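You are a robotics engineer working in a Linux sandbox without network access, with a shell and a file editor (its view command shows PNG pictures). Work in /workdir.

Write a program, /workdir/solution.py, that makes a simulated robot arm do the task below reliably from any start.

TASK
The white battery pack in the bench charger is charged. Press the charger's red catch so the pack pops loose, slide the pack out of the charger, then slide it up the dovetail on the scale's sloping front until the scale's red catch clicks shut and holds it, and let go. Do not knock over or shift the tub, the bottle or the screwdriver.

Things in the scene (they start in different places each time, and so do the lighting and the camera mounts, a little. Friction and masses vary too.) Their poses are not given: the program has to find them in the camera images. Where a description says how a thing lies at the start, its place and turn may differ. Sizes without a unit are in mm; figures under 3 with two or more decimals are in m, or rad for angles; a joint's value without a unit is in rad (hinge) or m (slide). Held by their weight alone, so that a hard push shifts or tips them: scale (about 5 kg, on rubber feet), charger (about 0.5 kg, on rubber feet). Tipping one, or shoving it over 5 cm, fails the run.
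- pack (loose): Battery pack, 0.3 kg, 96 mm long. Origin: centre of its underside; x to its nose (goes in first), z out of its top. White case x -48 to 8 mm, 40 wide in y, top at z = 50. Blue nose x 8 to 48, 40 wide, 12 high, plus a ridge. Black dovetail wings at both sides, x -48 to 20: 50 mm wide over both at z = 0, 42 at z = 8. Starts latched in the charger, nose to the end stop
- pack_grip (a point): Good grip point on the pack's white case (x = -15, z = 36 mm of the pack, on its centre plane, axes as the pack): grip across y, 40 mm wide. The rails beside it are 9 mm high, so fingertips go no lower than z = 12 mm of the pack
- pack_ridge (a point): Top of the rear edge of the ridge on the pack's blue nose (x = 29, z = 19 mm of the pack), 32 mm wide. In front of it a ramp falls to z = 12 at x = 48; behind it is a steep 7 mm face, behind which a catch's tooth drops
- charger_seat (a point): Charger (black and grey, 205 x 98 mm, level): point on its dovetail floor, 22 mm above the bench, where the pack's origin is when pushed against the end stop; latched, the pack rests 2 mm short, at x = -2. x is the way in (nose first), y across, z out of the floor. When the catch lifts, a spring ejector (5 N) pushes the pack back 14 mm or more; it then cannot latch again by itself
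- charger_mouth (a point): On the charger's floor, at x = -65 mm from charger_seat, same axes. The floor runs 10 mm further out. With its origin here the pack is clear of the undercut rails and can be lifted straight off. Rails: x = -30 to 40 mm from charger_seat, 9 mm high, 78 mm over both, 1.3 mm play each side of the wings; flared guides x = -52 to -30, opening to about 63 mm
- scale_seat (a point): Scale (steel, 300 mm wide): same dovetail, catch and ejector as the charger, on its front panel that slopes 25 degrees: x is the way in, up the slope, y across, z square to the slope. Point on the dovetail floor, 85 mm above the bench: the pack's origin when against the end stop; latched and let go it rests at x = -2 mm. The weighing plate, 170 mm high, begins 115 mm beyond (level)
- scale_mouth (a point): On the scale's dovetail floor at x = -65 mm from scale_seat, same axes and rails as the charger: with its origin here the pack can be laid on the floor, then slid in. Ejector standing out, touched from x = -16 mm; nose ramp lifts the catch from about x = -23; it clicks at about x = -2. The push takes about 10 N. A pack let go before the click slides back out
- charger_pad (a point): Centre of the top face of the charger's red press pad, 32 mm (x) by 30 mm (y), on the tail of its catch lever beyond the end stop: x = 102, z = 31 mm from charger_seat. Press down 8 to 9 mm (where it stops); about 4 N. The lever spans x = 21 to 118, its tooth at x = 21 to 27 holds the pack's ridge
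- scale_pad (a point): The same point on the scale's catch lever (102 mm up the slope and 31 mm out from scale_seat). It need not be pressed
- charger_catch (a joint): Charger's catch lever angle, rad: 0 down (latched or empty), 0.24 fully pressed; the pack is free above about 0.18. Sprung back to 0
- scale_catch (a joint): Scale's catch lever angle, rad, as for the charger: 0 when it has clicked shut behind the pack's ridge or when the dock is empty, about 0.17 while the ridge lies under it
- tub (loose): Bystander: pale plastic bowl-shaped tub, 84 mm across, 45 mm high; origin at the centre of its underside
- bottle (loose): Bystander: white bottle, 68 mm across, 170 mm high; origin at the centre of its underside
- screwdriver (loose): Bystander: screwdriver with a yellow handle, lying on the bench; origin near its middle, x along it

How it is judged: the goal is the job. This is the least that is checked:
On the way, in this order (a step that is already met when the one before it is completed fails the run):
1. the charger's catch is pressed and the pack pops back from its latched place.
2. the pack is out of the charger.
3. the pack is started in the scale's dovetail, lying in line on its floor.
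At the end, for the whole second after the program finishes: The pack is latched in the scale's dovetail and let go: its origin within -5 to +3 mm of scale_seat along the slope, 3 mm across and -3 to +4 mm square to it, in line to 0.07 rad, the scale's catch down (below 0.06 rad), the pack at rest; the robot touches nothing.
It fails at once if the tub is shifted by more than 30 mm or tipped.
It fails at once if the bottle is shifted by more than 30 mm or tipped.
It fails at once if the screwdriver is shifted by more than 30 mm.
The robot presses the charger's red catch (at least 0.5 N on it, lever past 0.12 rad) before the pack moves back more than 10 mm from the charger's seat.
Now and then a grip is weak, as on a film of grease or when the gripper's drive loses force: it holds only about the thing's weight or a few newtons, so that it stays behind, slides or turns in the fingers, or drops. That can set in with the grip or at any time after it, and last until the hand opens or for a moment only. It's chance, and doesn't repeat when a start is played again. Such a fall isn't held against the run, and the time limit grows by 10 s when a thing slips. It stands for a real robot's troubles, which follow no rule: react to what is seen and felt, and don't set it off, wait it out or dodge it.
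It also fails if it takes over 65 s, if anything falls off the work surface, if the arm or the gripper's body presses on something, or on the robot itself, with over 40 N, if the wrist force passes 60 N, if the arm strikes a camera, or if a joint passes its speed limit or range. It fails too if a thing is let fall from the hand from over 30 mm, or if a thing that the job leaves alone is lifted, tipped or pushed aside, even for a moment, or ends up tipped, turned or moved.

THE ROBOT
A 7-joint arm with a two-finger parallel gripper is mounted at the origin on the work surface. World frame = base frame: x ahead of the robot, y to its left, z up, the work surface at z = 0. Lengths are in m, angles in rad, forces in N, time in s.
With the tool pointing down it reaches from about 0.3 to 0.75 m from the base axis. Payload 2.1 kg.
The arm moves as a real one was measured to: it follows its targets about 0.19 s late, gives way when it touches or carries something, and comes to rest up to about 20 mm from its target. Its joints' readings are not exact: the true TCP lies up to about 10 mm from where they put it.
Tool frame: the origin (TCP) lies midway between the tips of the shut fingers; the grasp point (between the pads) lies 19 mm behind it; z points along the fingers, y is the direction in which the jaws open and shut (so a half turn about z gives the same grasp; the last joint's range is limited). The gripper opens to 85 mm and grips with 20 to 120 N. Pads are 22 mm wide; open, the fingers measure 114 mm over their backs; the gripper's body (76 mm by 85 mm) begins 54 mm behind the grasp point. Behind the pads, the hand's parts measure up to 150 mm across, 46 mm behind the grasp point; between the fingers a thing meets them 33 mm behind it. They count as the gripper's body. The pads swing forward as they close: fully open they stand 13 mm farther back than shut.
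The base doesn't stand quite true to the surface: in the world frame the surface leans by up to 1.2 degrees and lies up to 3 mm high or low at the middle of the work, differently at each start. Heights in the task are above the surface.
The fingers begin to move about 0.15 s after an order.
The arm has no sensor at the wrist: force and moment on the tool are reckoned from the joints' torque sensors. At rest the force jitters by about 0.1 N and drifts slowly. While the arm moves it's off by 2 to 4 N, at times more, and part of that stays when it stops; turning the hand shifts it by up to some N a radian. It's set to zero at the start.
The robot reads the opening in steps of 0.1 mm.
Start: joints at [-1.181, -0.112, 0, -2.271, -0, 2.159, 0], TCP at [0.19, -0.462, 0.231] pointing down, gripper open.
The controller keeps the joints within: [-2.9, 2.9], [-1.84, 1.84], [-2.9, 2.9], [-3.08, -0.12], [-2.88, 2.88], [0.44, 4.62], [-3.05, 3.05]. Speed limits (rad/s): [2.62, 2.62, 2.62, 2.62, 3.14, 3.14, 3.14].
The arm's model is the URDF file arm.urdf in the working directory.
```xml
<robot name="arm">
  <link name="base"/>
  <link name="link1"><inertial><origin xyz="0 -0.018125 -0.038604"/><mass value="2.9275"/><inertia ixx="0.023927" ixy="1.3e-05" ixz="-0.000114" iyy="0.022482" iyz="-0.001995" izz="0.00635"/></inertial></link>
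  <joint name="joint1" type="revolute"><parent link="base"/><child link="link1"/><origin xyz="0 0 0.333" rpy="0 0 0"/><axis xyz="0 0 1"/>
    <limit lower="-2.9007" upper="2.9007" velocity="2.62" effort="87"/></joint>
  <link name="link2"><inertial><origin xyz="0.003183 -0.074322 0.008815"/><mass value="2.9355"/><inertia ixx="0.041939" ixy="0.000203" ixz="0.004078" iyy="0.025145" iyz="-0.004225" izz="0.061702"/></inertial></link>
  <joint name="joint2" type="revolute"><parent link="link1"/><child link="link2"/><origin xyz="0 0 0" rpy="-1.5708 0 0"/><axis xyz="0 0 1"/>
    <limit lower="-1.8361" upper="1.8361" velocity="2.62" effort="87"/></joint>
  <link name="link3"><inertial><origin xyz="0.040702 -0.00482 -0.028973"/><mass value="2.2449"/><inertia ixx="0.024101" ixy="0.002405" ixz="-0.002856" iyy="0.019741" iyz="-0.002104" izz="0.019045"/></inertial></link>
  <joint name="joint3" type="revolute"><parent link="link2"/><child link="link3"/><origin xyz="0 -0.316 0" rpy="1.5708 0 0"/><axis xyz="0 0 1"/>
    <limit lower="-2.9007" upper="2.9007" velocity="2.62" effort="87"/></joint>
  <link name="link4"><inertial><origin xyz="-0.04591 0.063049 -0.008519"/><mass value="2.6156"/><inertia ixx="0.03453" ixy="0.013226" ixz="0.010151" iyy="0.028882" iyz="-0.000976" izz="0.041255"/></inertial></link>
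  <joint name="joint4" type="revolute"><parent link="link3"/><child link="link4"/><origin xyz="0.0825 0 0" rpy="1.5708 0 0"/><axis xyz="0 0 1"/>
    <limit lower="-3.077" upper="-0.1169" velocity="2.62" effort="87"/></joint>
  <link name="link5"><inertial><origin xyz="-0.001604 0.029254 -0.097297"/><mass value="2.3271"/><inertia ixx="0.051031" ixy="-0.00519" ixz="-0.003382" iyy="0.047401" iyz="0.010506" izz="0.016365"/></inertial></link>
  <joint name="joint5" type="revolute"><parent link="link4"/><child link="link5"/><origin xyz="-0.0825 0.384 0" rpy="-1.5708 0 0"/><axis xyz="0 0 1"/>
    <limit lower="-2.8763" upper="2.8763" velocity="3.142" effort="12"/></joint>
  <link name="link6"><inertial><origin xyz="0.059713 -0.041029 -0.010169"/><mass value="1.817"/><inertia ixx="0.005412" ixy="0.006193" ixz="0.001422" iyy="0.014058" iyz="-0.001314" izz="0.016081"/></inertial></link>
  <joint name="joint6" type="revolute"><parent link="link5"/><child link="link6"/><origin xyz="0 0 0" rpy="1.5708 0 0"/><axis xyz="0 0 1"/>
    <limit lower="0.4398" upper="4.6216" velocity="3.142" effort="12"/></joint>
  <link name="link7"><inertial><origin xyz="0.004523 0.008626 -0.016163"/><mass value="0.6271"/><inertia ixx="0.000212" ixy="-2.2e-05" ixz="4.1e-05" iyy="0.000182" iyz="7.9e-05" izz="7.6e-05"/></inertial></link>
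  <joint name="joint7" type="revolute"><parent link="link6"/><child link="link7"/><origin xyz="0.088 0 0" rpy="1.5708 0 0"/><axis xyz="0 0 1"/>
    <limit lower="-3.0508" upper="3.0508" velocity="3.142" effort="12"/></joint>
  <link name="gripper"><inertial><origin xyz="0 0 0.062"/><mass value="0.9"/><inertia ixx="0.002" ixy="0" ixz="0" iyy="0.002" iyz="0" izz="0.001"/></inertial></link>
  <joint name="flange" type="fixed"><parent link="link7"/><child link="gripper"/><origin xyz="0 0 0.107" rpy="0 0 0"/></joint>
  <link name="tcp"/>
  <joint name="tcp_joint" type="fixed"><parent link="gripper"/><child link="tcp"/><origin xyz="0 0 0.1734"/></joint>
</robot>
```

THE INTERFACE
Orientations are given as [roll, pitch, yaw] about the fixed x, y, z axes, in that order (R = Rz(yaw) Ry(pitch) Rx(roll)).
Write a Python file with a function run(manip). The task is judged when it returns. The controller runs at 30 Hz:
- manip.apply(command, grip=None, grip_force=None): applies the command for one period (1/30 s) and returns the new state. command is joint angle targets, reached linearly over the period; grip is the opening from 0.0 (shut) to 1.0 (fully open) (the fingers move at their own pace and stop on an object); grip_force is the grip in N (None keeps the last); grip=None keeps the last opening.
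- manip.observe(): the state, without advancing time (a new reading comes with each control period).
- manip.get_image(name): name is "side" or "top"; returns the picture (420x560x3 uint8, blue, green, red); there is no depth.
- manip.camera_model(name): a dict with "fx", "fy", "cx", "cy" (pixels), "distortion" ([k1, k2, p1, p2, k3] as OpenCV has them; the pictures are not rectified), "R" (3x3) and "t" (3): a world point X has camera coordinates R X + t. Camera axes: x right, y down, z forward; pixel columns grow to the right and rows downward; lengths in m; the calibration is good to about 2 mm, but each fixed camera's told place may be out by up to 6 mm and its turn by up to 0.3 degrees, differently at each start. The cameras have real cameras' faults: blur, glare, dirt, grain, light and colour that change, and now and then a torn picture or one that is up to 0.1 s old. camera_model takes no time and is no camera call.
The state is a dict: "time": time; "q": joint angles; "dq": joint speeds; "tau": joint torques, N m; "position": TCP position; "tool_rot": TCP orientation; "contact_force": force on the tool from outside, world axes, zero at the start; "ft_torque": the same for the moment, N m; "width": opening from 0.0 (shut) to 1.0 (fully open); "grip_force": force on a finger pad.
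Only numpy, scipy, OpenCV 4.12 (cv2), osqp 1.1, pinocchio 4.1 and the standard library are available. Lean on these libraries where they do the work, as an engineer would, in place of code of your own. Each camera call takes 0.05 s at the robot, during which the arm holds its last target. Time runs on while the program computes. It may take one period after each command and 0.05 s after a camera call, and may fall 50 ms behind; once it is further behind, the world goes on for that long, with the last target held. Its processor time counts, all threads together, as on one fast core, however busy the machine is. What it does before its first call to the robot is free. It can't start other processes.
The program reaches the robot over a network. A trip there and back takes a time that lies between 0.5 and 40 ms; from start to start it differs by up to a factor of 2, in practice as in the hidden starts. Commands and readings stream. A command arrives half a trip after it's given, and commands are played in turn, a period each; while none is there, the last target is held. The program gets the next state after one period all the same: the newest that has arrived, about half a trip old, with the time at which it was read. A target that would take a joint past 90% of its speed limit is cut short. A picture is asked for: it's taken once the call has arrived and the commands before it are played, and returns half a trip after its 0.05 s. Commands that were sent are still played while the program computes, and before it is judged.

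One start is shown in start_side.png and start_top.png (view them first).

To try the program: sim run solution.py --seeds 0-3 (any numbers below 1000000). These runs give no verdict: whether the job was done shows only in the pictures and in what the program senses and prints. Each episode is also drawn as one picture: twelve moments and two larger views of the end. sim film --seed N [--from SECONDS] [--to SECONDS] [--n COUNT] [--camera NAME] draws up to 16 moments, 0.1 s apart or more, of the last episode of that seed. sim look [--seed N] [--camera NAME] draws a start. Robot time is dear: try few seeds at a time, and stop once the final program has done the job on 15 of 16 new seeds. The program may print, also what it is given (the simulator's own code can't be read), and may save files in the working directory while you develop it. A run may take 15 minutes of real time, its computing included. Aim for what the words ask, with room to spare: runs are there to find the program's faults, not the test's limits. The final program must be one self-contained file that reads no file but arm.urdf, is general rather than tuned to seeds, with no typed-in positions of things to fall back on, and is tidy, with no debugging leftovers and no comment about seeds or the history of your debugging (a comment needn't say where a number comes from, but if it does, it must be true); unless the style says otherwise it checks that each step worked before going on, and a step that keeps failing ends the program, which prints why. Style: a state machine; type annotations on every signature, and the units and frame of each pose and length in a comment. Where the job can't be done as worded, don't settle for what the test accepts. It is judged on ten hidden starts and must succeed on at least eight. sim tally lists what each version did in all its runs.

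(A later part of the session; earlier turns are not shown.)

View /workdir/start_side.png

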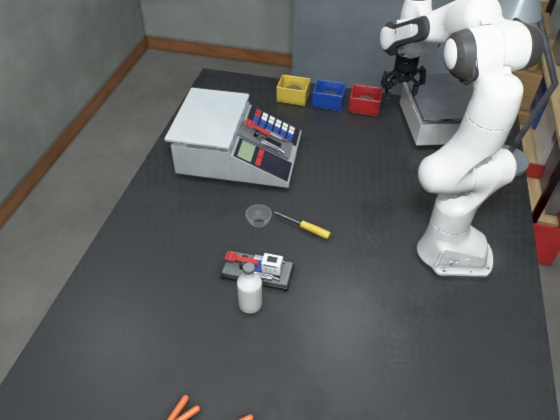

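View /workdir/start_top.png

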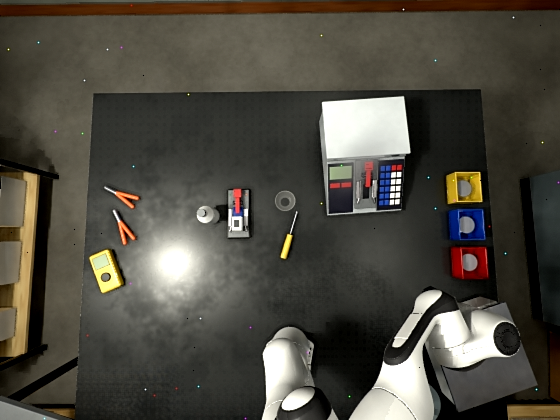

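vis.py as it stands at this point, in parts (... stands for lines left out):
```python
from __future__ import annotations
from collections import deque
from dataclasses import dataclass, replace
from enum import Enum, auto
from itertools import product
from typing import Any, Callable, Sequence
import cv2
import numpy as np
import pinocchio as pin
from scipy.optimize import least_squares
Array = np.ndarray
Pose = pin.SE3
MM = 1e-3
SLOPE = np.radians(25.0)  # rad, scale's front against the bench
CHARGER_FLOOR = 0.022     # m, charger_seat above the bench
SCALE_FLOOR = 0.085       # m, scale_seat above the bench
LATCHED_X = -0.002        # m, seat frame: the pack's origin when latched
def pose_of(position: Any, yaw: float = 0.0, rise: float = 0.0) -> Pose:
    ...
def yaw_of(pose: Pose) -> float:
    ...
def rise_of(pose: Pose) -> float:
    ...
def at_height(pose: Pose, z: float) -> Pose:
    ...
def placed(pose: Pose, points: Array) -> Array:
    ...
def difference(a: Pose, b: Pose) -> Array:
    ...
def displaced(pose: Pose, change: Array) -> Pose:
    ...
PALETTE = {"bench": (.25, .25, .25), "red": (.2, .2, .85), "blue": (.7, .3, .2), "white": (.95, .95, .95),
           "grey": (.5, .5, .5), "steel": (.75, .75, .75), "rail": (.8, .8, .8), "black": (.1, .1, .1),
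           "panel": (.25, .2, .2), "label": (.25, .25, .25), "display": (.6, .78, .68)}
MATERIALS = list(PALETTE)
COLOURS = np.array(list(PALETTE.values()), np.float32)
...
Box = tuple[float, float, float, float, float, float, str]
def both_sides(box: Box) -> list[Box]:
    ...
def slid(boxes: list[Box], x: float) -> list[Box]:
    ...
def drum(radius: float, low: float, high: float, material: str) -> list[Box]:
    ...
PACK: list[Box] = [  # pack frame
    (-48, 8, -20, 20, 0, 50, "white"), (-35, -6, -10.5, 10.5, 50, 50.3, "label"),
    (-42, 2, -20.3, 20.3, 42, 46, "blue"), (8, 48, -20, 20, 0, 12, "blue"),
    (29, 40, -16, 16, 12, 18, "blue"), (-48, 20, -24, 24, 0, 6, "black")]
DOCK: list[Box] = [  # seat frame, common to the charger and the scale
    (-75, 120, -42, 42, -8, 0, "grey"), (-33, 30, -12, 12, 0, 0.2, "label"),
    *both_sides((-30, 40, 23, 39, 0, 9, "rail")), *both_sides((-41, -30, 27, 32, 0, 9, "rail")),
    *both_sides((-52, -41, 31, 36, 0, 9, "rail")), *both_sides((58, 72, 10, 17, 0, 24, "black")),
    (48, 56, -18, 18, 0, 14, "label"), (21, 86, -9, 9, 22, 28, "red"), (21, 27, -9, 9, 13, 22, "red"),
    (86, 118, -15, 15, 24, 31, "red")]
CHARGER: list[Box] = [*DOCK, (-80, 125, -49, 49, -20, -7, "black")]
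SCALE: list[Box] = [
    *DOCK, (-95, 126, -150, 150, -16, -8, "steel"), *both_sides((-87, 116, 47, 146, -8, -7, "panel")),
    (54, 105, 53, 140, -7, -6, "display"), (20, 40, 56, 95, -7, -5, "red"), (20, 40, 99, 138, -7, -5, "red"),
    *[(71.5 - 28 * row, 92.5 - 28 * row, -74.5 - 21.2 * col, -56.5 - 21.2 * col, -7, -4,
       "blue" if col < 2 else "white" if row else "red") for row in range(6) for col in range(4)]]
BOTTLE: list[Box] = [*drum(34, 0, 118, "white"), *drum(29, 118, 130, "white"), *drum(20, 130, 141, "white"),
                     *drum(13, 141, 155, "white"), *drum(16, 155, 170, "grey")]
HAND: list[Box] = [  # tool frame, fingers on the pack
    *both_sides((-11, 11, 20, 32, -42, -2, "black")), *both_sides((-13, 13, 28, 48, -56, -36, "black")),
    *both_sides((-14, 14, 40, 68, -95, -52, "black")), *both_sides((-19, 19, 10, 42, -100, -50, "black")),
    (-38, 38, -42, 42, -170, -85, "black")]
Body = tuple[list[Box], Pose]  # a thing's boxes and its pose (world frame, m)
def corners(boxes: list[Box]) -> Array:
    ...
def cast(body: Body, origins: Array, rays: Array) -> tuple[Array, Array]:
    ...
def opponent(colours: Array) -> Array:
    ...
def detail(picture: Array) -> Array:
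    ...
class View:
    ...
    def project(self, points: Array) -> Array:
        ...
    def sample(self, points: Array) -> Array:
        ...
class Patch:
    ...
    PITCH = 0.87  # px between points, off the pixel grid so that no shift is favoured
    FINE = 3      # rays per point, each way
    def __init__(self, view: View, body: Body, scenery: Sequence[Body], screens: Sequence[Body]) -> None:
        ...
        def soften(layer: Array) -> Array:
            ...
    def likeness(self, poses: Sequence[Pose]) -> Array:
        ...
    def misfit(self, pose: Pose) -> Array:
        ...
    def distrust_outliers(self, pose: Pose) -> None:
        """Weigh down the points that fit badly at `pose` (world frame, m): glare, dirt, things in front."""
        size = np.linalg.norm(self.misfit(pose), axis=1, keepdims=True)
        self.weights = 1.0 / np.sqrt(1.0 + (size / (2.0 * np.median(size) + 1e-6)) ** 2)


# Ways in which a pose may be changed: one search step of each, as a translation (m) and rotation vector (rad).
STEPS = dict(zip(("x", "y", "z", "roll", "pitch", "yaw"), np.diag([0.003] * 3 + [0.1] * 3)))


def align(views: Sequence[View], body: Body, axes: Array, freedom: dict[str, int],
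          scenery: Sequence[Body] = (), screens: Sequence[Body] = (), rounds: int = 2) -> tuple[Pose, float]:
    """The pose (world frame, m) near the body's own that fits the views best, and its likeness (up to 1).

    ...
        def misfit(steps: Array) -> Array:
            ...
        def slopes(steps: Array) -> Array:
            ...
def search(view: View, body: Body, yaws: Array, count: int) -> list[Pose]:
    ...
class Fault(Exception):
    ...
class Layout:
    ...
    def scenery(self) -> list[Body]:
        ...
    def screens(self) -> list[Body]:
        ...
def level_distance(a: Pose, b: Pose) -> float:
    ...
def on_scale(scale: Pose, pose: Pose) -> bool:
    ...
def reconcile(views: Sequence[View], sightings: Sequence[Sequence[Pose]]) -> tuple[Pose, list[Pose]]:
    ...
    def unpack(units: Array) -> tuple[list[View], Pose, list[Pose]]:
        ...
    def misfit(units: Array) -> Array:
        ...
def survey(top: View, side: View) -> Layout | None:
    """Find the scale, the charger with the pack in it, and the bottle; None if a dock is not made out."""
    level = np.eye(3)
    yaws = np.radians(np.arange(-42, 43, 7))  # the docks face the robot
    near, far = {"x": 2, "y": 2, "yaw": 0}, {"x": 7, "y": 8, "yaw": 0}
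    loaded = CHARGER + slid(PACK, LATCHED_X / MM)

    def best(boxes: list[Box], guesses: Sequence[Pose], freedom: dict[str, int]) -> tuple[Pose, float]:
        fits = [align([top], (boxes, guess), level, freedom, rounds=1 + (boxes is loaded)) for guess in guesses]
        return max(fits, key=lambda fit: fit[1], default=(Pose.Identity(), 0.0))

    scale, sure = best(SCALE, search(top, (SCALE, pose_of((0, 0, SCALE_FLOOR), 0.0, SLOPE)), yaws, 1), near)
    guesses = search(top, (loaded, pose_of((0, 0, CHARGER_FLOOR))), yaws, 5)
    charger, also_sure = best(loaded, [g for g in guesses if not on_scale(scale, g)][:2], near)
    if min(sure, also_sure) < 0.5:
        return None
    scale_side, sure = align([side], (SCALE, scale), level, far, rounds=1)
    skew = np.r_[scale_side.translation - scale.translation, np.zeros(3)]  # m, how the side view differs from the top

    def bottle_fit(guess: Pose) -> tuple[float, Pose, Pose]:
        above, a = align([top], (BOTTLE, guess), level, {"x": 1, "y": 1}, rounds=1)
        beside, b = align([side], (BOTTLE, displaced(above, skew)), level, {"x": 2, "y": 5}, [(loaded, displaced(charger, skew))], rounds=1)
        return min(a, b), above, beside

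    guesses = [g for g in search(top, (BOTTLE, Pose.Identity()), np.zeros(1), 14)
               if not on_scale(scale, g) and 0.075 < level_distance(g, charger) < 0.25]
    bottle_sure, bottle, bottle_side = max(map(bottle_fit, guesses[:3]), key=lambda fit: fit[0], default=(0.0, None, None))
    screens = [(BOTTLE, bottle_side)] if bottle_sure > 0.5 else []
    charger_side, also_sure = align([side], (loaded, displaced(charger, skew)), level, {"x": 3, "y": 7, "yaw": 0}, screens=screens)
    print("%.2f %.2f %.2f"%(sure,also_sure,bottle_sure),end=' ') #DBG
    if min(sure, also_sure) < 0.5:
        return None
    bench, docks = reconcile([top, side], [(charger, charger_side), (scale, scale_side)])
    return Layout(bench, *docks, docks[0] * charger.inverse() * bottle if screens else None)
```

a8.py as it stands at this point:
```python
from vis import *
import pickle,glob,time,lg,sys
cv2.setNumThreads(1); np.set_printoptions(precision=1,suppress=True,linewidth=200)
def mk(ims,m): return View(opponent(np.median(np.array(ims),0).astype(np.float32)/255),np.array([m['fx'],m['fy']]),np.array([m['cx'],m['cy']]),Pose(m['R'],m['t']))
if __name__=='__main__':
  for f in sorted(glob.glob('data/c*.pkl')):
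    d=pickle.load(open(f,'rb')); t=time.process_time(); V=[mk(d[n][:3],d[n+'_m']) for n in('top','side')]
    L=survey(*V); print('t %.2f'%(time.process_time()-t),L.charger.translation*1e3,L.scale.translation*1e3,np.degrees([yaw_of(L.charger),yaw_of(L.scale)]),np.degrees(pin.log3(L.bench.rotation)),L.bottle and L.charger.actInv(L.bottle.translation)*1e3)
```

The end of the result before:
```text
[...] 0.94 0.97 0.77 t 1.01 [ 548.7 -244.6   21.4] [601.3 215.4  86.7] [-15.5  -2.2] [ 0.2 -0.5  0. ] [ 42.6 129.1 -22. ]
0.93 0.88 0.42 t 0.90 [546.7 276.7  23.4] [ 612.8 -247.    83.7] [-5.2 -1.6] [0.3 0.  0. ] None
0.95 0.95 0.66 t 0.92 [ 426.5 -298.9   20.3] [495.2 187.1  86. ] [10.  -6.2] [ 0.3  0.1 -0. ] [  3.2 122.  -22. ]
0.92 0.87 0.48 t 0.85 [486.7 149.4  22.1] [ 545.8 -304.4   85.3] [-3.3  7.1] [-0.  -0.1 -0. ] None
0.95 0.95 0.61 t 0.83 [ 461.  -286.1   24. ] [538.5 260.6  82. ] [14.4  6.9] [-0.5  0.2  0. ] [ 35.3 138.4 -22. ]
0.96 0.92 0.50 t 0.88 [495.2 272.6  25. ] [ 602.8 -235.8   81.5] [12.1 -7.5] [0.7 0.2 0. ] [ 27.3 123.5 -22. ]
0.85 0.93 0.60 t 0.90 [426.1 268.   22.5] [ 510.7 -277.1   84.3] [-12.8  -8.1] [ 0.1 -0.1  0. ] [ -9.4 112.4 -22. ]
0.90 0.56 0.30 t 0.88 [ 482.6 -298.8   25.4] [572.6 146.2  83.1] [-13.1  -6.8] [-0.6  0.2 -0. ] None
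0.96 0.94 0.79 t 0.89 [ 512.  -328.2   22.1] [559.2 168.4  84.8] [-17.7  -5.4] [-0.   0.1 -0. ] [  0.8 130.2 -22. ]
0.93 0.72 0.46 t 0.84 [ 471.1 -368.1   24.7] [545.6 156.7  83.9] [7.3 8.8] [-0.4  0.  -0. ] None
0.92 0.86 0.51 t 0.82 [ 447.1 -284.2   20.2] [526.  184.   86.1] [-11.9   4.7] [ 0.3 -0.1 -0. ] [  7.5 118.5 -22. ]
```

```bash
cd /workdir; cat > ov.py <<'E'
from a8 import *
def overlay(view,im,bodies,centre,r=40,size=320):
    c=view.project(np.array(centre)); g=np.stack(np.meshgrid(*[np.linspace(-r,r,size)]*2),-1)+c
    eye=view.from_world.inverse(); rays=np.dstack([(g-view.centre)/view.focal,np.ones(g.shape[:2])])@eye.rotation.T
    ds,fs=map(np.array,zip(*(cast(b,eye.translation,rays.reshape(-1,3)) for b in bodies))); n=ds.argmin(0); f=(np.take_along_axis(fs,n[None],0)[0]//3+20*n).reshape(size,size)
    o=cv2.remap(im,g.astype(np.float32),None,cv2.INTER_CUBIC); o=np.clip(o/np.percentile(o,99)*255,0,255).astype(np.uint8); e=(f!=np.roll(f,1,0))|(f!=np.roll(f,1,1)); o[e]=o[e]*.4+np.array([0,255,0])*.6; return o
def sheet(A,fn,n=6):
    A=A+[A[0]*0]*(-len(A)%n); cv2.imwrite(fn,np.vstack([np.hstack(A[i:i+n]) for i in range(0,len(A),n)]))
E
python3 - <<'E'
s=open('/workdir/vis.py').read()
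s=s.replace("rounds=1 + (boxes is loaded)) for","rounds=2) for").replace('near, far = {"x": 2, "y": 2, "yaw": 0}','near, far = {"x": 1, "y": 1, "yaw": 1}').replace("[0.003] * 3 + [0.1] * 3","[0.003] * 3 + [0.1, 0.1, 0.04]").replace("bottle_sure > 0.5","bottle_sure > 0.2")
s=s.replace("return min(a, b), above","print('(%.2f %.2f)'%(a,b),end='') #DBG\n        return min(a, b), above")
open('/workdir/vis.py','w').write(s)
E
cat > a9.py <<'E'
from ov import *
A=[]
for f in sorted(glob.glob('data/c*.pkl')):
    d=pickle.load(open(f,'rb')); t=time.process_time(); V=[mk(d[n][:3],d[n+'_m']) for n in('top','side')]
    L=survey(*V); print('t %.2f'%(time.process_time()-t),np.degrees([yaw_of(L.charger),yaw_of(L.scale)]),L.bottle and L.charger.actInv(L.bottle.translation)*1e3)
    for v,n,r in zip(V,('top','side'),(36,52)): A.append(overlay(v,np.median(d[n],0).astype(np.float32),[(CHARGER,L.charger),(PACK,L.charger*pose_of((-.002,0,0)))]+L.screens,L.charger.act(np.array([.02,.07,.02])),r))
sheet(A,'z1.png')
E
python3 a9.py
```

View /workdir/z1.png

```text
(0.23 0.73)(0.26 0.28)(0.29 0.25)0.96 0.93 0.26 t 2.97 [  7.3 -11.2] [ -53.3 -115.7  -22. ]
(0.76 0.80)(0.31 -0.06)0.95 0.95 0.76 t 2.83 [-3.2 11. ] [ 30.8 123.  -22. ]
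(0.76 0.69)(0.32 -0.12)0.94 0.88 0.69 t 3.10 [-11.9   2.6] [ 15.1 127.9 -22. ]
(0.62 0.45)(0.19 0.31)(-0.16 -0.04)0.92 0.90 0.45 t 2.95 [-11.5  -8.8] [ 28.1 119.8 -22. ]
(0.43 0.76)(0.32 0.42)(0.19 0.11)0.94 0.94 0.43 t 2.94 [-15.5  -8.7] [ 22.4 120.2 -22. ]
(0.77 0.88)(0.31 -0.09)(0.06 -0.03)0.93 0.97 0.77 t 2.92 [-15.7  -4.4] [ 42.6 129.1 -22. ]
(0.65 0.44)(0.22 0.32)(-0.12 0.05)0.93 0.92 0.44 t 2.50 [-5.2 -1.8] [ 48.9 124.3 -22. ]
(0.79 0.66)(0.33 0.54)(0.16 0.26)0.94 0.96 0.66 t 2.97 [10.5 -5.9] [  4.2 122.6 -22. ]
(0.68 0.47)(0.38 0.41)0.91 0.93 0.47 t 2.46 [-3.7  7.2] [-13.9 123.2 -22. ]
(0.61 0.72)0.95 0.95 0.61 t 2.78 [14.9  6.9] [ 37.  138.5 -22. ]
(0.50 0.61)(0.26 0.03)(0.23 -0.09)0.96 0.92 0.50 t 2.57 [11.8 -7.7] [ 26.4 123.  -22. ]
(0.67 0.59)0.87 0.93 0.59 t 2.86 [-13.2  -9.7] [-10.  111.7 -22. ]
(0.52 0.13)(0.34 0.30)(0.20 -0.11)0.90 0.55 0.30 t 2.70 [-12.6  -6.8] [ 40.1 237.4 -22. ]
(0.79 0.83)0.96 0.95 0.79 t 2.48 [-17.3  -4.8] [  1.6 131.  -22. ]
(0.46 0.57)(0.20 0.45)(0.02 0.05)0.93 0.91 0.46 t 2.65 [7.6 9.3] [ 29.7 125.9 -22. ]
(0.51 0.65)(0.24 -0.13)0.94 0.86 0.51 t 2.60 [-11.6   4.5] [  7.9 119.  -22. ]
```

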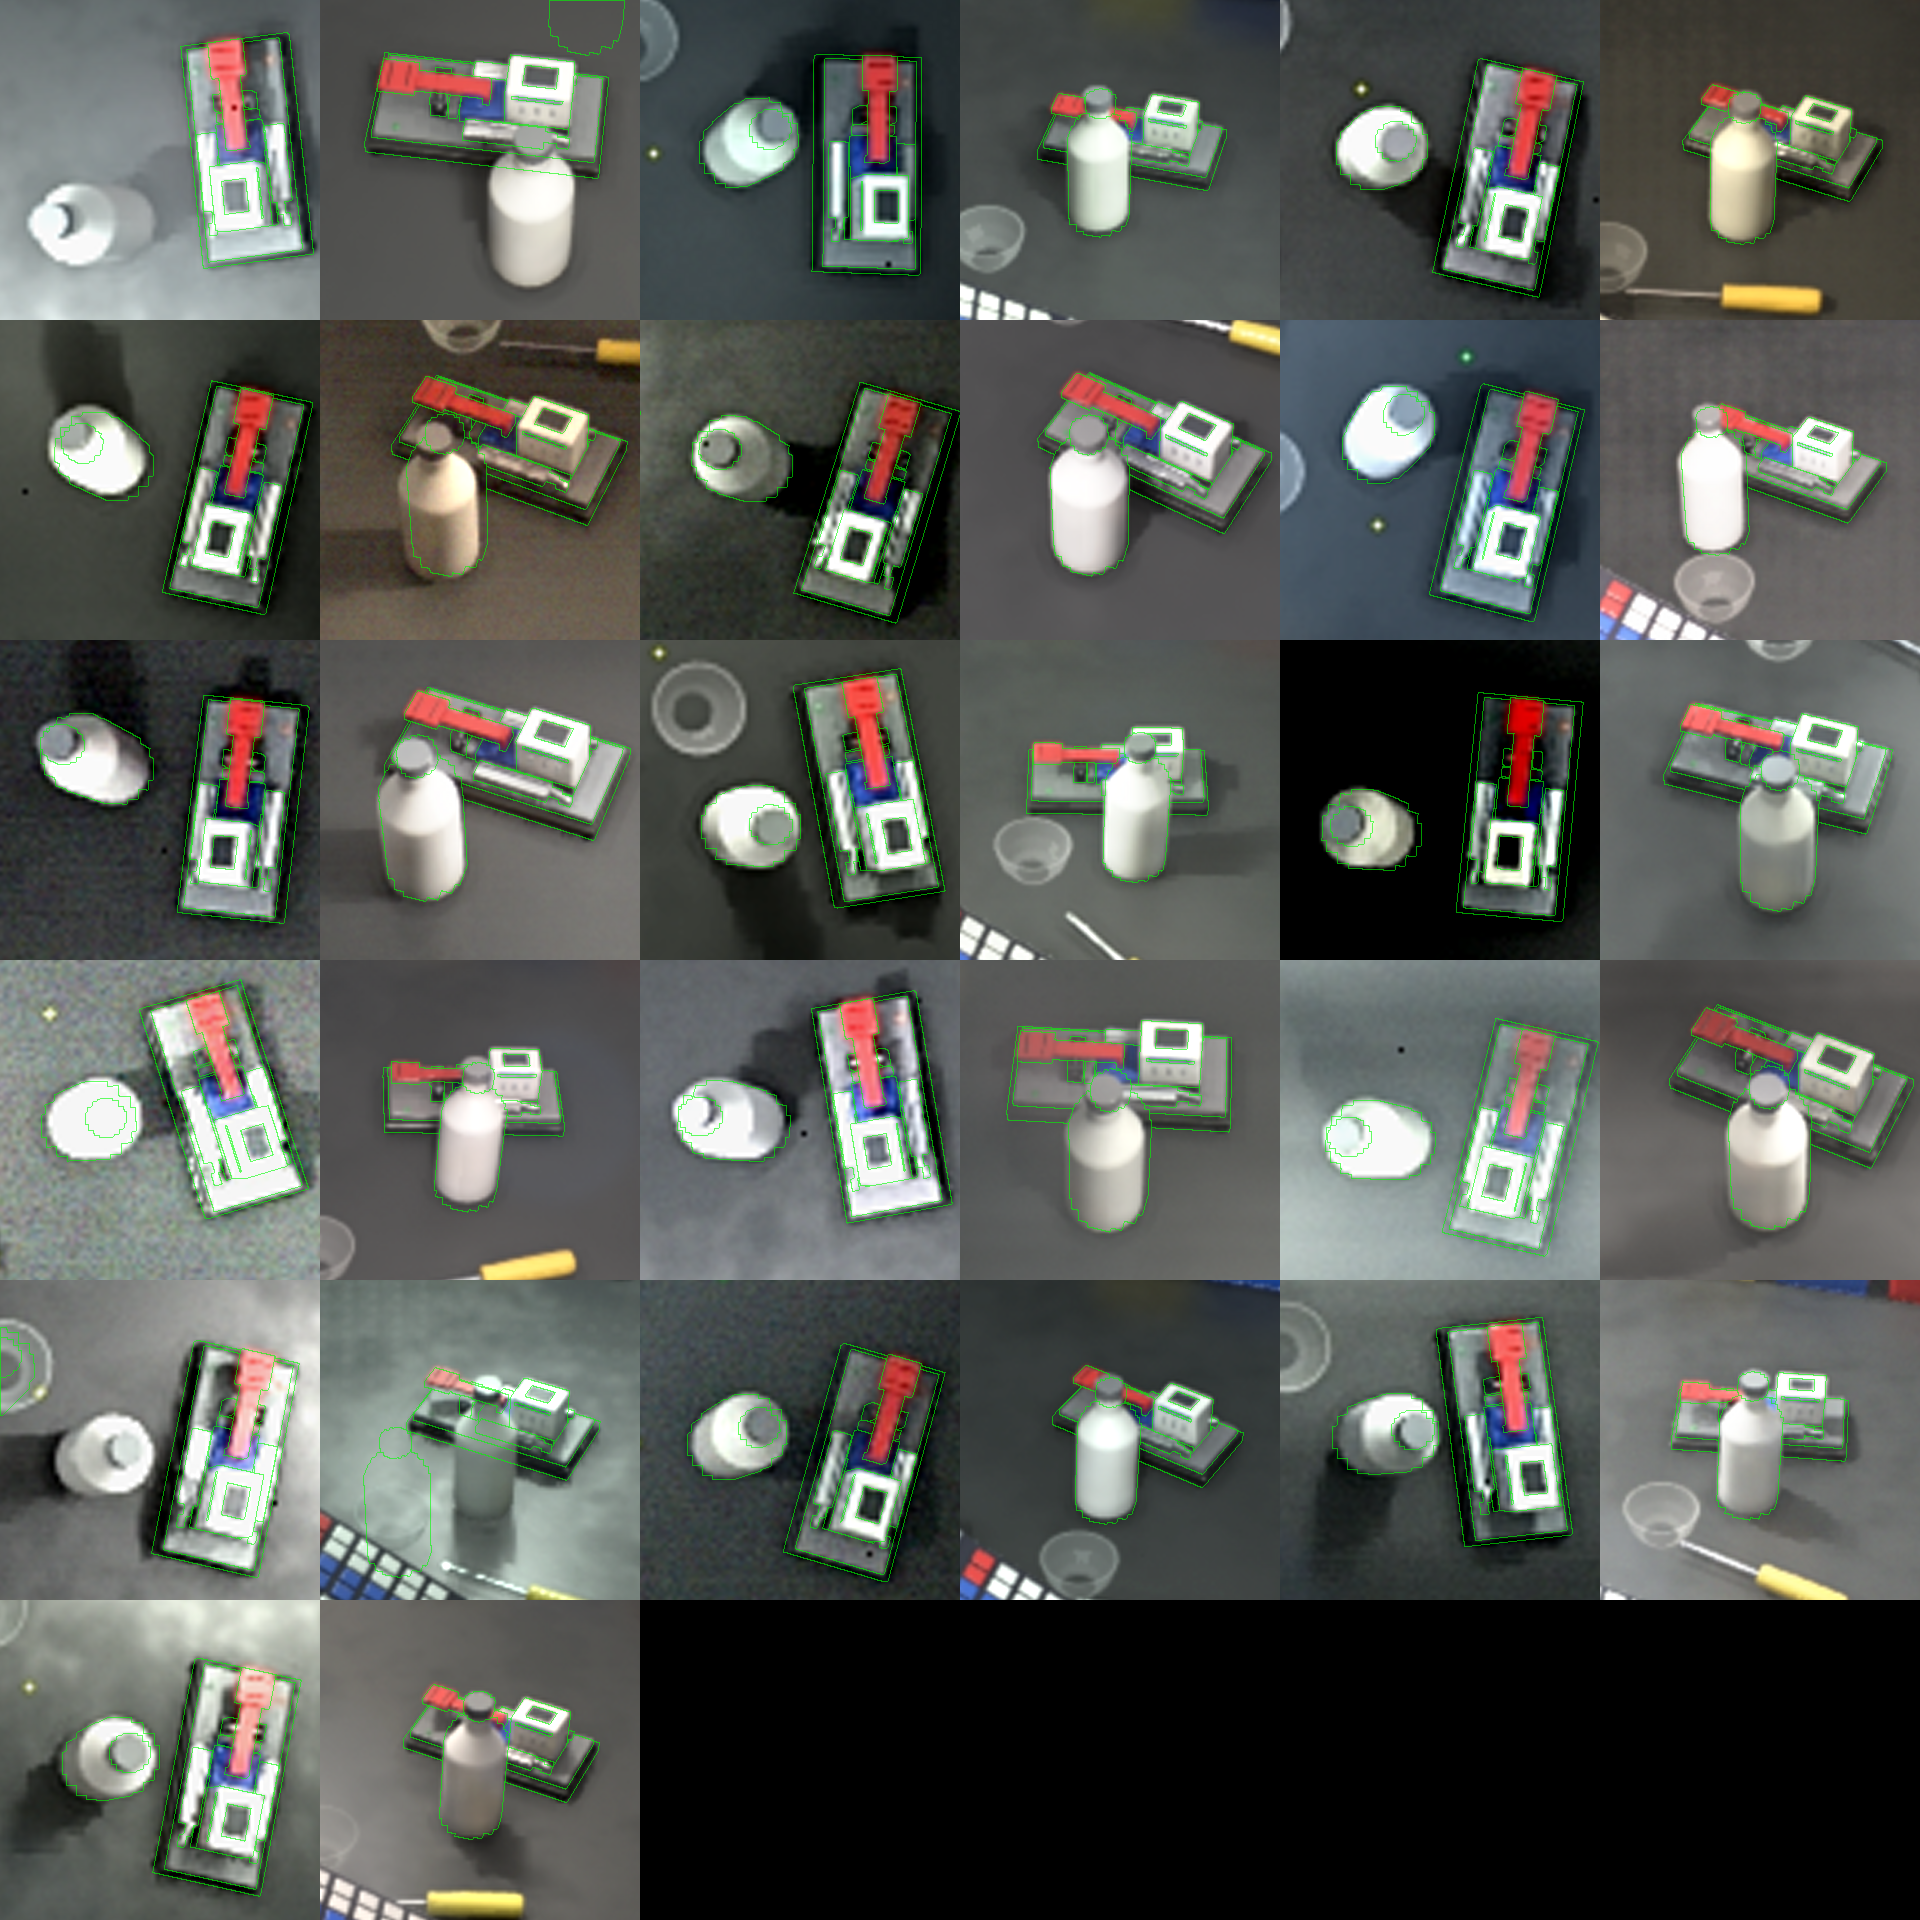

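```bash
cd /workdir; export OMP_NUM_THREADS=1 OPENBLAS_NUM_THREADS=1; sed -i 's/return min(a, b), above/return (a + b) \/ 2, above/; s/bottle_sure > 0.2/bottle_sure > 0.3/; /#DBG/d' vis.py
cat > a10.py <<'E'
from ov import *
A=[]; DOWN=Pose(pin.rpy.rpyToMatrix(np.pi,0,0),np.zeros(3))
tp=lambda s:Pose(pin.rpy.rpyToMatrix(*s['tool_rot']),s['position'])
for f in sorted(glob.glob('logs/*.pkl')):
    d=lg.load(f); M={n:t for t,n in d['M']}
    def ims(n,t): 
        I=[i for i in d['I'] if i[1]==n]; t0=min((i[0] for i in I),key=lambda x:abs(x-t)); I=[i for i in I if i[0]==t0]; return [i[2] for i in I],I[0][3]
    st=lambda t:min(d['L'],key=lambda l:abs(l['time']-t))
    V=[mk(ims(n,0)[0],d['cm'][n]) for n in('top','side')]; L=survey(*V); C,S=L.charger,L.scale
    pad=C.actInv(st(M['up'])['position'])*1e3; g=C.actInv(st(M['slide'])['position'])*1e3; e=S.actInv(st(M['tug'])['position'])*1e3
    print(f,C.translation[1].round(2),'dz %.1f'%(pad[2]-24.5),'gy %.1f'%g[1],'end',e,'bottle',L.bottle and C.actInv(L.bottle.translation)*1e3)
    if g[2]>40: continue
    def view(t):
        I,s=ims('side',t); v=mk(I,d['cm']['side']); v.from_world=V[1].from_world; return v,np.median(I,0).astype(np.float32),tp(s)
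    v,im,T=view(M['look']); P,l=align([v],(PACK,C*pose_of((-.03,0,0))),C.rotation,{'x':14},L.scenery,L.screens); x=C.actInv(P.translation)[0]; print('  pop %.1f %.2f'%(x*1e3,l))
    off=np.r_[C.rotation@[0,g[1]*MM,(pad[2]-24.5)*MM],0,0,0]; held=displaced(tp(st(M['slide'])),-off).inverse()*P
    for nm,t,fr in(('slid',M['lift'],{'x':6}),('lift',M['lift']+.9,{'x':4,'z':4,'pitch':4}),('hover',M['hover'],{'x':4,'z':4,'pitch':4}),('laid',M['in'],{'x':3,'y':4,'pitch':2}),('in',M['tug'],{'x':6})):
        v,im,T=view(t); H=displaced(T,-off); P0=H*held; t0=time.process_time(); R=C if nm in('slid','lift') else S
        if nm in('laid','in'):
            p=R.actInv(P0.translation); dd=np.r_[R.rotation@[0,-p[1]*(nm=='in'),-p[2]],0,0,0]; P0=displaced(P0,dd); H=displaced(H,dd)
        P,l=align([v],(PACK,P0),P0.rotation,fr,L.scenery,L.screens+[(HAND,H)],rounds=1)
        dd=difference(P,P0); dd[3:]=0; dd[:3]-=P0.rotation[:,2]*(dd[:3]@P0.rotation[:,2])*0; H1=displaced(H,dd)
        H2,lh=align([v],(HAND,H1),P0.rotation,{'x':4},L.scenery+[(PACK,P)],L.screens,rounds=1)
        P,l2=align([v],(PACK,P),P0.rotation,dict.fromkeys(fr,1),L.scenery,L.screens+[(HAND,H2)],rounds=2)
        print('  %-5s'%nm,'d',P0.actInv(P.translation)*1e3,'pitch %.1f'%np.degrees(rise_of(P0.inverse()*P)),'%.2f %.2f'%(l,l2),'tcp in pack',P.actInv(H2.translation)*1e3,'%.2f'%lh,'pos',R.actInv(P.translation)*1e3,'t %.2f'%(time.process_time()-t0))
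        A.append(overlay(v,im,[(PACK,P),(HAND,H2)],P.translation+[0,0,.04],34,380))
sheet(A,'z1.png',5)
E
python3 a10.py
```

View /workdir/z1.png

```text
logs/060243_298.pkl 0.33 dz 5.6 gy -3.9 end [-11.8  -4.3  25. ] bottle [-32.1 124.  -22. ]
  pop -35.4 0.95
  slid  d [-0.  0. -0.] pitch -0.0 0.93 0.92 tcp in pack [-13.8  -0.   17. ] 0.16 pos [-71.1  -1.4  -0.5] t 0.10
  lift  d [ 0.5 -0.   0.5] pitch 0.2 0.94 0.90 tcp in pack [-11.4   0.   16.9] 0.21 pos [-70.9   1.   34.7] t 0.14
  hover d [ 3.1  0.  -2.6] pitch -0.4 0.96 0.96 tcp in pack [-14.4  -0.   16.8] 0.29 pos [-81.5   3.   36. ] t 0.16
  laid  d [ 3.1  1.9 -0. ] pitch -0.2 0.95 0.95 tcp in pack [-15.5  -0.5  16.9] 0.21 pos [-79.2   5.2   0. ] t 0.12
  in    d [2.3 0.  0. ] pitch 0.0 0.91 0.90 tcp in pack [-12.7  -0.   17. ] 0.34 pos [ 1.9 -0.  -0. ] t 0.09
logs/060411_298.pkl -0.32 dz 2.8 gy -13.9 end [-100.3  -13.   -15.4] bottle [ 30.8 122.9 -22. ]
logs/060411_649.pkl 0.19 dz 0.8 gy -3.1 end [-16.4  -7.5  22.6] bottle [ 22.4 120.1 -22. ]
  pop -42.5 0.91
  slid  d [ 1.4  0.  -0. ] pitch -0.0 0.73 0.73 tcp in pack [-24.8  -0.   15.7] 0.24 pos [-67.4   0.3  -0.3] t 0.08
  lift  d [ 3.3 -0.  -3.4] pitch 1.5 0.81 0.81 tcp in pack [-22.7  -0.   18.4] 0.25 pos [-61.2   3.7  33. ] t 0.15
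  hover d [ 4.7 -0.  -8.1] pitch 2.1 0.97 0.98 tcp in pack [-15.   0.  16.] 0.43 pos [-76.8   3.   30.5] t 0.11
  laid  d [ 4.9  5.1 -0. ] pitch 2.3 0.96 0.97 tcp in pack [-17.3  -0.7  16.4] 0.42 pos [-75.5   6.6  -0. ] t 0.09
  in    d [ 2.8 -0.  -0. ] pitch 0.0 0.94 0.93 tcp in pack [-12.1  -0.   15.7] 0.40 pos [ 2.   0.1 -0. ] t 0.08
logs/060411_858.pkl -0.24 dz -0.4 gy -1.6 end [-12.3   1.3  22.9] bottle [ 15.2 128.  -22. ]
  pop -42.9 0.83
  slid  d [ 1.3  0.  -0. ] pitch 0.0 0.76 0.80 tcp in pack [-28.6  -0.   18.8] 0.33 pos [-74.3   0.2  -0.9] t 0.07
  lift  d [ 2.6  0.  -0.8] pitch 1.3 0.82 0.86 tcp in pack [-28.2  -0.   19.9] 0.39 pos [-72.3  -2.   33.1] t 0.11
  hover d [-0.1 -0.   1.7] pitch 1.2 0.90 0.91 tcp in pack [-24.3   0.   18.4] 0.08 pos [-84.6  -0.5  30.2] t 0.13
  laid  d [-1.1 -2.  -0. ] pitch 1.5 0.88 0.88 tcp in pack [-17.2  -0.2  19.2] 0.23 pos [-84.2  -1.7  -0. ] t 0.10
  in    d [ 1.4 -0.   0. ] pitch -0.0 0.85 0.84 tcp in pack [-16.3  -0.   18.8] 0.26 pos [ 5.8  0.  -0. ] t 0.09
logs/060411_906.pkl 0.18 dz 6.1 gy -0.6 end [-13.5  -1.4  27.7] bottle [ 31.2 125.7 -22. ]
  pop -39.0 0.76
  slid  d [0.9 0.  0. ] pitch -0.0 0.59 0.76 tcp in pack [-28.5   0.   17. ] 0.23 pos [-70.6  -0.3  -0. ] t 0.11
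  lift  d [ 1.4  0.  -0.5] pitch -0.3 0.67 0.74 tcp in pack [-22.8   0.   17.9] 0.27 pos [-69.    2.   34.3] t 0.16
  hover d [ 4.2  0.  -4.6] pitch 1.6 0.78 0.78 tcp in pack [-16.4   0.   17.9] 0.34 pos [-78.3   4.2  29.9] t 0.11
  laid  d [3.  1.4 0. ] pitch 0.7 0.74 0.74 tcp in pack [-16.1  -0.4  17.3] 0.29 pos [-78.1   5.4  -0. ] t 0.08
  in    d [ 2.2  0.  -0. ] pitch -0.0 0.69 0.65 tcp in pack [-12.8   0.   17. ] 0.30 pos [ 2.6  0.  -0. ] t 0.07
logs/060453_88.pkl -0.24 dz 0.6 gy -5.8 end [-88.2  -5.5  22.6] bottle [ 42.6 129.1 -22. ]
  pop -42.0 0.96
  slid  d [ 0.8 -0.   0. ] pitch -0.0 0.94 0.95 tcp in pack [-21.4   0.   19.2] 0.51 pos [-73.2  -0.2  -0.2] t 0.06
  lift  d [ 1.3  0.  -0.6] pitch 0.4 0.97 0.97 tcp in pack [-26.   -0.   19.6] 0.56 pos [-72.8   0.3  31.4] t 0.10
  hover d [-1.   0.   8.3] pitch 1.1 0.95 0.96 tcp in pack [-17.3  -0.   19.6] 0.40 pos [-82.4  -0.4  33.2] t 0.14
  laid  d [-2.9 -6.1  0. ] pitch 1.3 0.96 0.96 tcp in pack [-16.7  -0.   19.6] 0.38 pos [-82.9  -6.1   0. ] t 0.10
  in    d [-4.6 -0.   0. ] pitch -0.0 0.86 0.86 tcp in pack [-19.3   0.   19.2] 0.35 pos [-74.1  -0.    0.1] t 0.08
logs/060456_60.pkl 0.28 dz 5.8 gy 1.2 end [-15.6  -1.4  23.8] bottle [ 48.9 124.5 -22. ]
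  pop -44.1 0.83
  slid  d [ 2.7 -0.  -0. ] pitch 0.0 0.73 0.79 tcp in pack [-22.5   0.   17.9] 0.39 pos [-69.   -0.9  -1.2] t 0.08
  lift  d [ 3.8 -0.   0.6] pitch 3.1 0.75 0.81 tcp in pack [-24.3  -0.   20.2] 0.43 pos [-67.7   0.9  36.9] t 0.13
  hover d [ 7.4 -0.   2.5] pitch 5.4 0.86 0.87 tcp in pack [-24.2  -0.   20. ] 0.36 pos [-74.    1.1  34.8] t 0.11
  laid  d [ 6.6  0.9 -0. ] pitch 4.6 0.87 0.88 tcp in pack [-29.5  -0.3  20.4] 0.28 pos [-74.3   1.6  -0. ] t 0.08
  in    d [ 1.8  0.  -0. ] pitch -0.0 0.78 0.76 tcp in pack [-22.1  -0.   17.9] 0.29 pos [ 3.2  0.  -0. ] t 0.06
```

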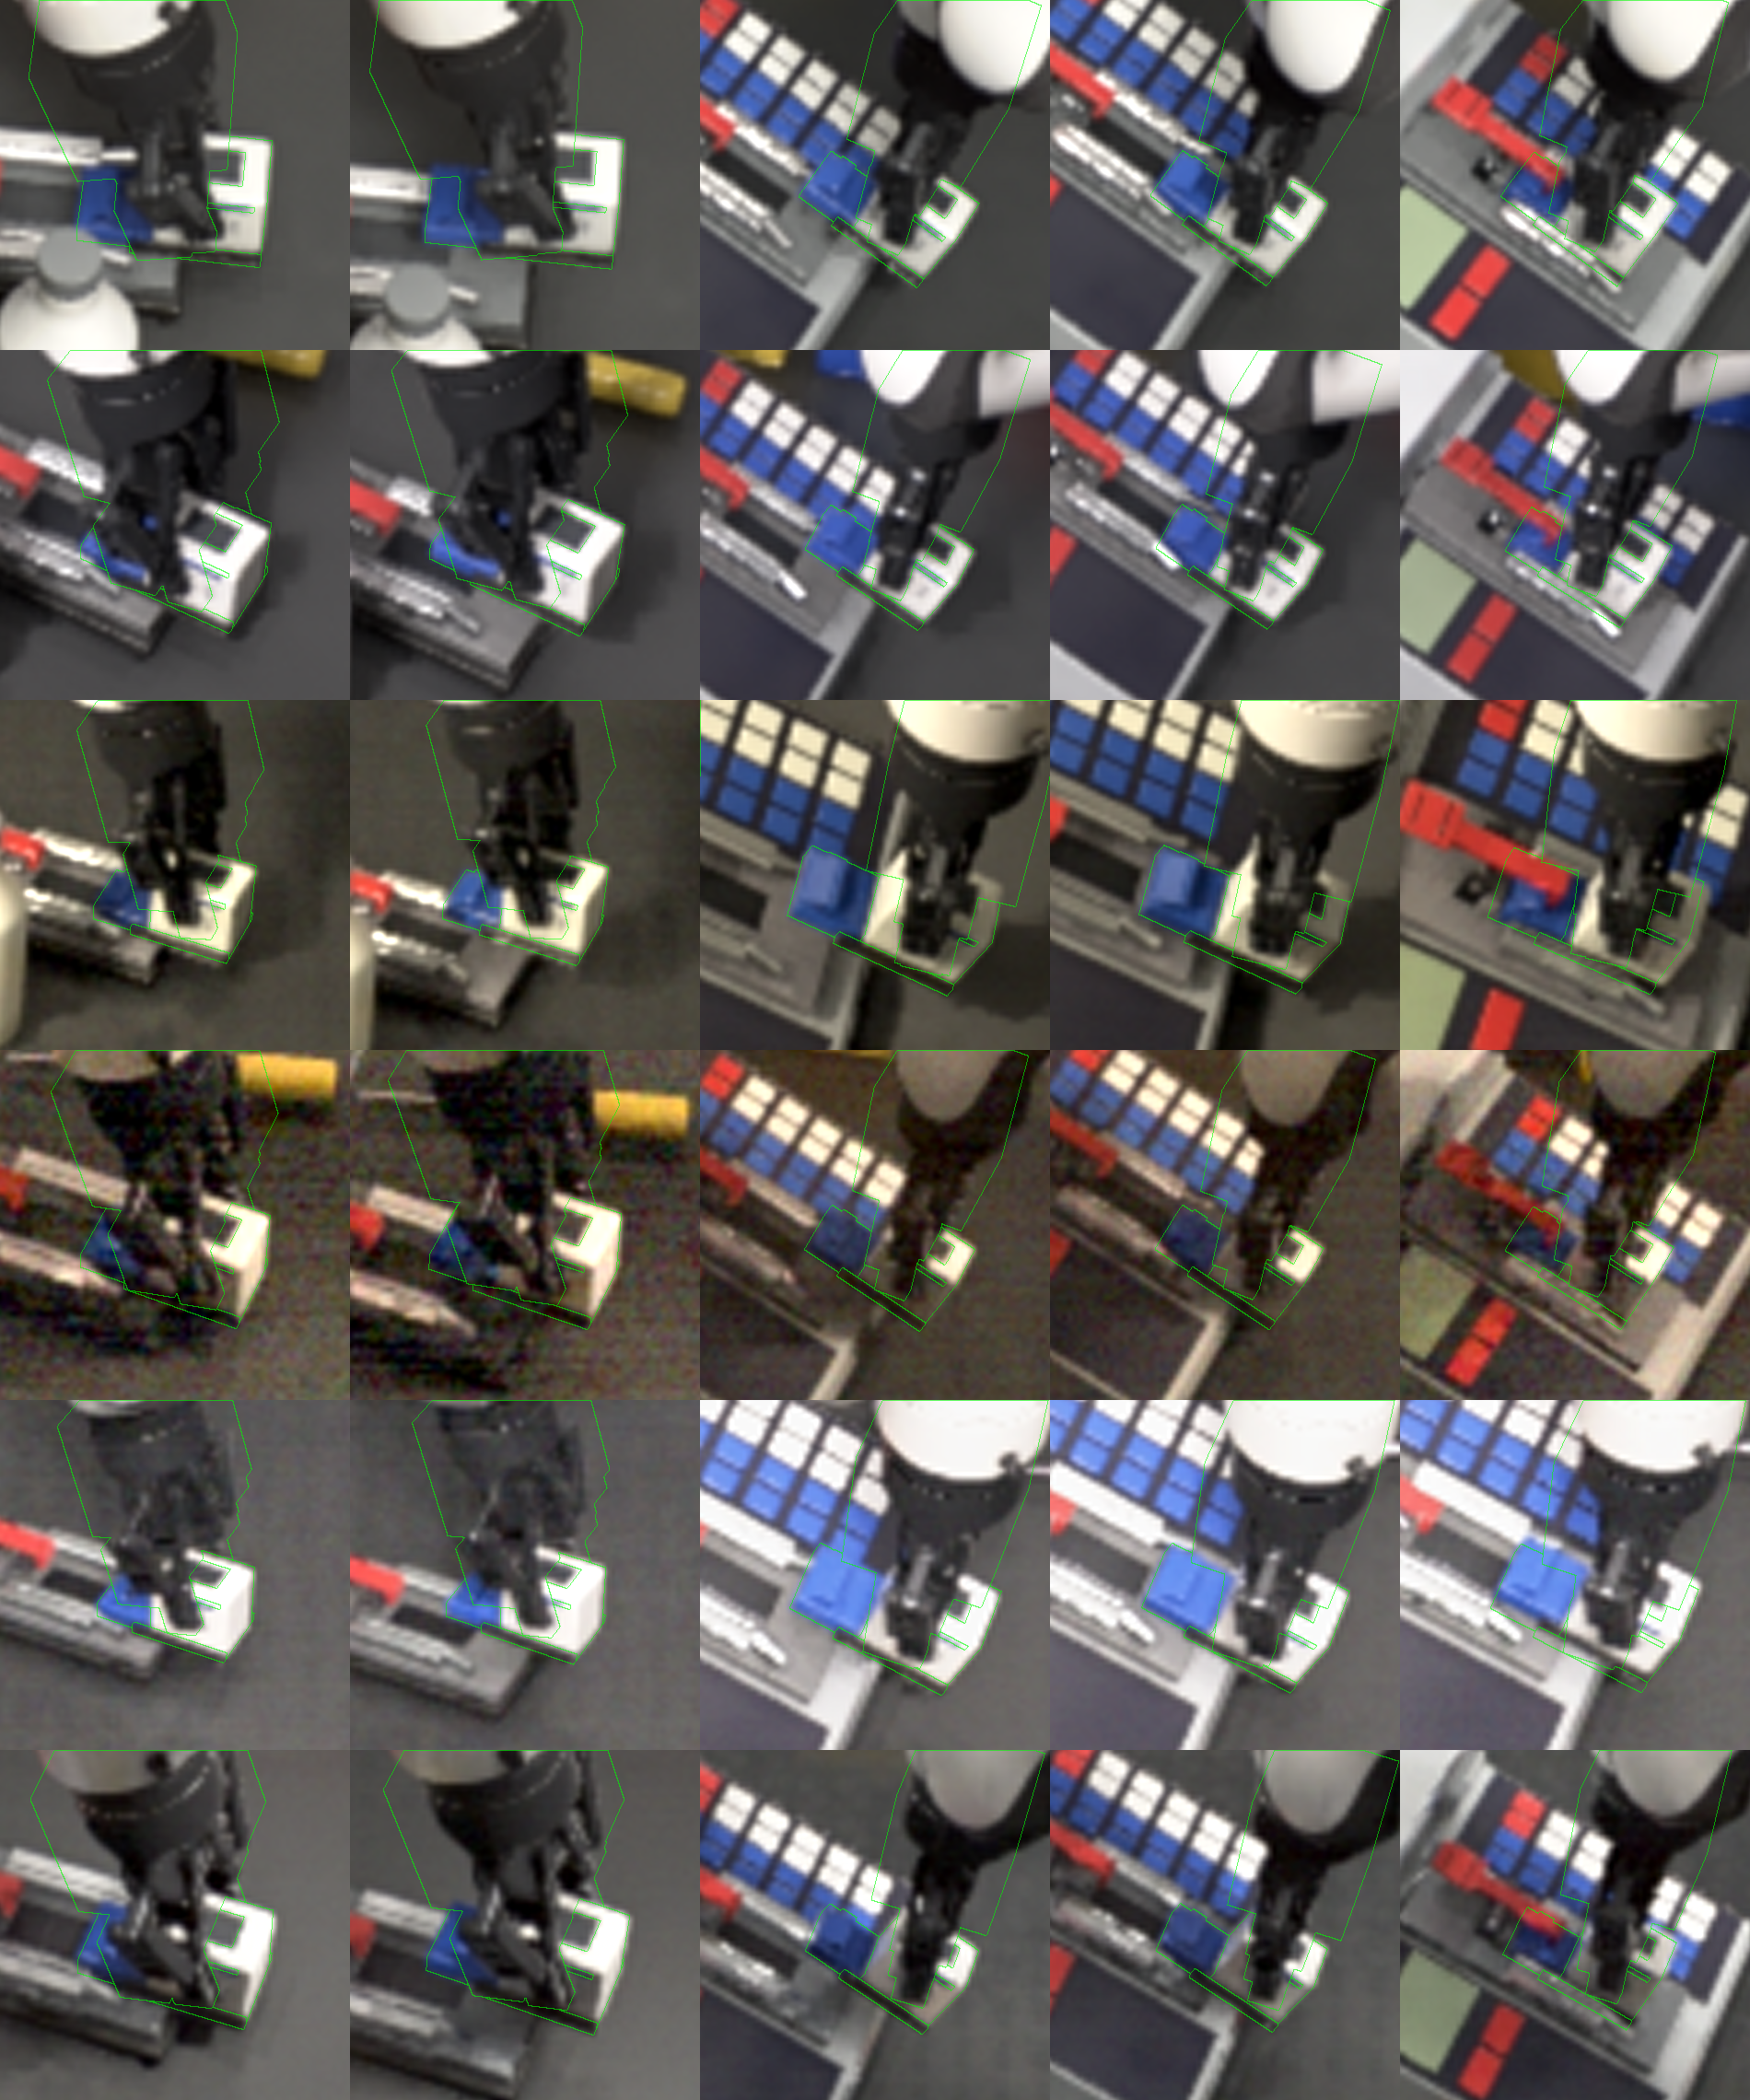

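```bash
cd /workdir; export OMP_NUM_THREADS=1 OPENBLAS_NUM_THREADS=1; cat > a11.py <<'E'
from ov import *
PANEL=SCALE[len(DOCK):]; R={0:[],1:[]}
for f in sorted(glob.glob('data/c*.pkl')):
    d=pickle.load(open(f,'rb')); V=[mk(d[n],d[n+'_m']) for n in('top','side')]
    L=survey(*V); S=L.scale
    for k,v in enumerate(V):
        P,_=align([v],(PANEL,S),S.rotation,{'x':1,'y':1},screens=[(DOCK,S)])
        Q,_=align([v],(DOCK,S),S.rotation,{'x':1,'y':1},[(PANEL,P)])
        R[k].append(np.r_[P.actInv(Q.translation)[:2],S.actInv(P.translation)[:2],S.translation[1]/1e2]*1e3)
for k in R:
    r=np.array(R[k]); print(r[r[:,4]>0].mean(0),r[r[:,4]<0].mean(0),r.std(0))
for f in sorted(glob.glob('logs/*.pkl')):
    d=lg.load(f); V=[mk([i[2] for i in d['I'] if i[1]==n][:3],d['cm'][n]) for n in('top','side')]; L=survey(*V); S=L.scale
    v=mk([i[2] for i in d['I'] if i[1]=='side'][-3:],d['cm']['side']); v.from_world=V[1].from_world
    P,l=align([v],(PACK,S),S.rotation,{'x':3,'y':1},L.scenery); print(S.actInv(P.translation)*1e3,l)
E
python3 a11.py
```

```text
[ 2.9 -0.2 -0.1  0.1  2. ] [ 3.3  0.1 -0.5  1.4 -2.8] [0.6 0.7 0.6 1.  2.4]
[ 2.8 -1.1  0.   0.7  2. ] [ 3.4 -1.1 -0.   1.1 -2.8] [0.5 0.7 0.3 0.6 2.4]
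[ 2.1  0.1 -0. ] 0.8915098309516907
[ 7.3 -4.6  0. ] 0.27035826444625854
[2.1 1.4 0. ] 0.9048824906349182
[ 1.3  2.1 -0. ] 0.8513882756233215
[2.6 0.9 0. ] 0.7160599827766418
[ 5.  -0.6 -0. ] 0.3086977005004883
[1.3 1.4 0. ] 0.7995486855506897
```

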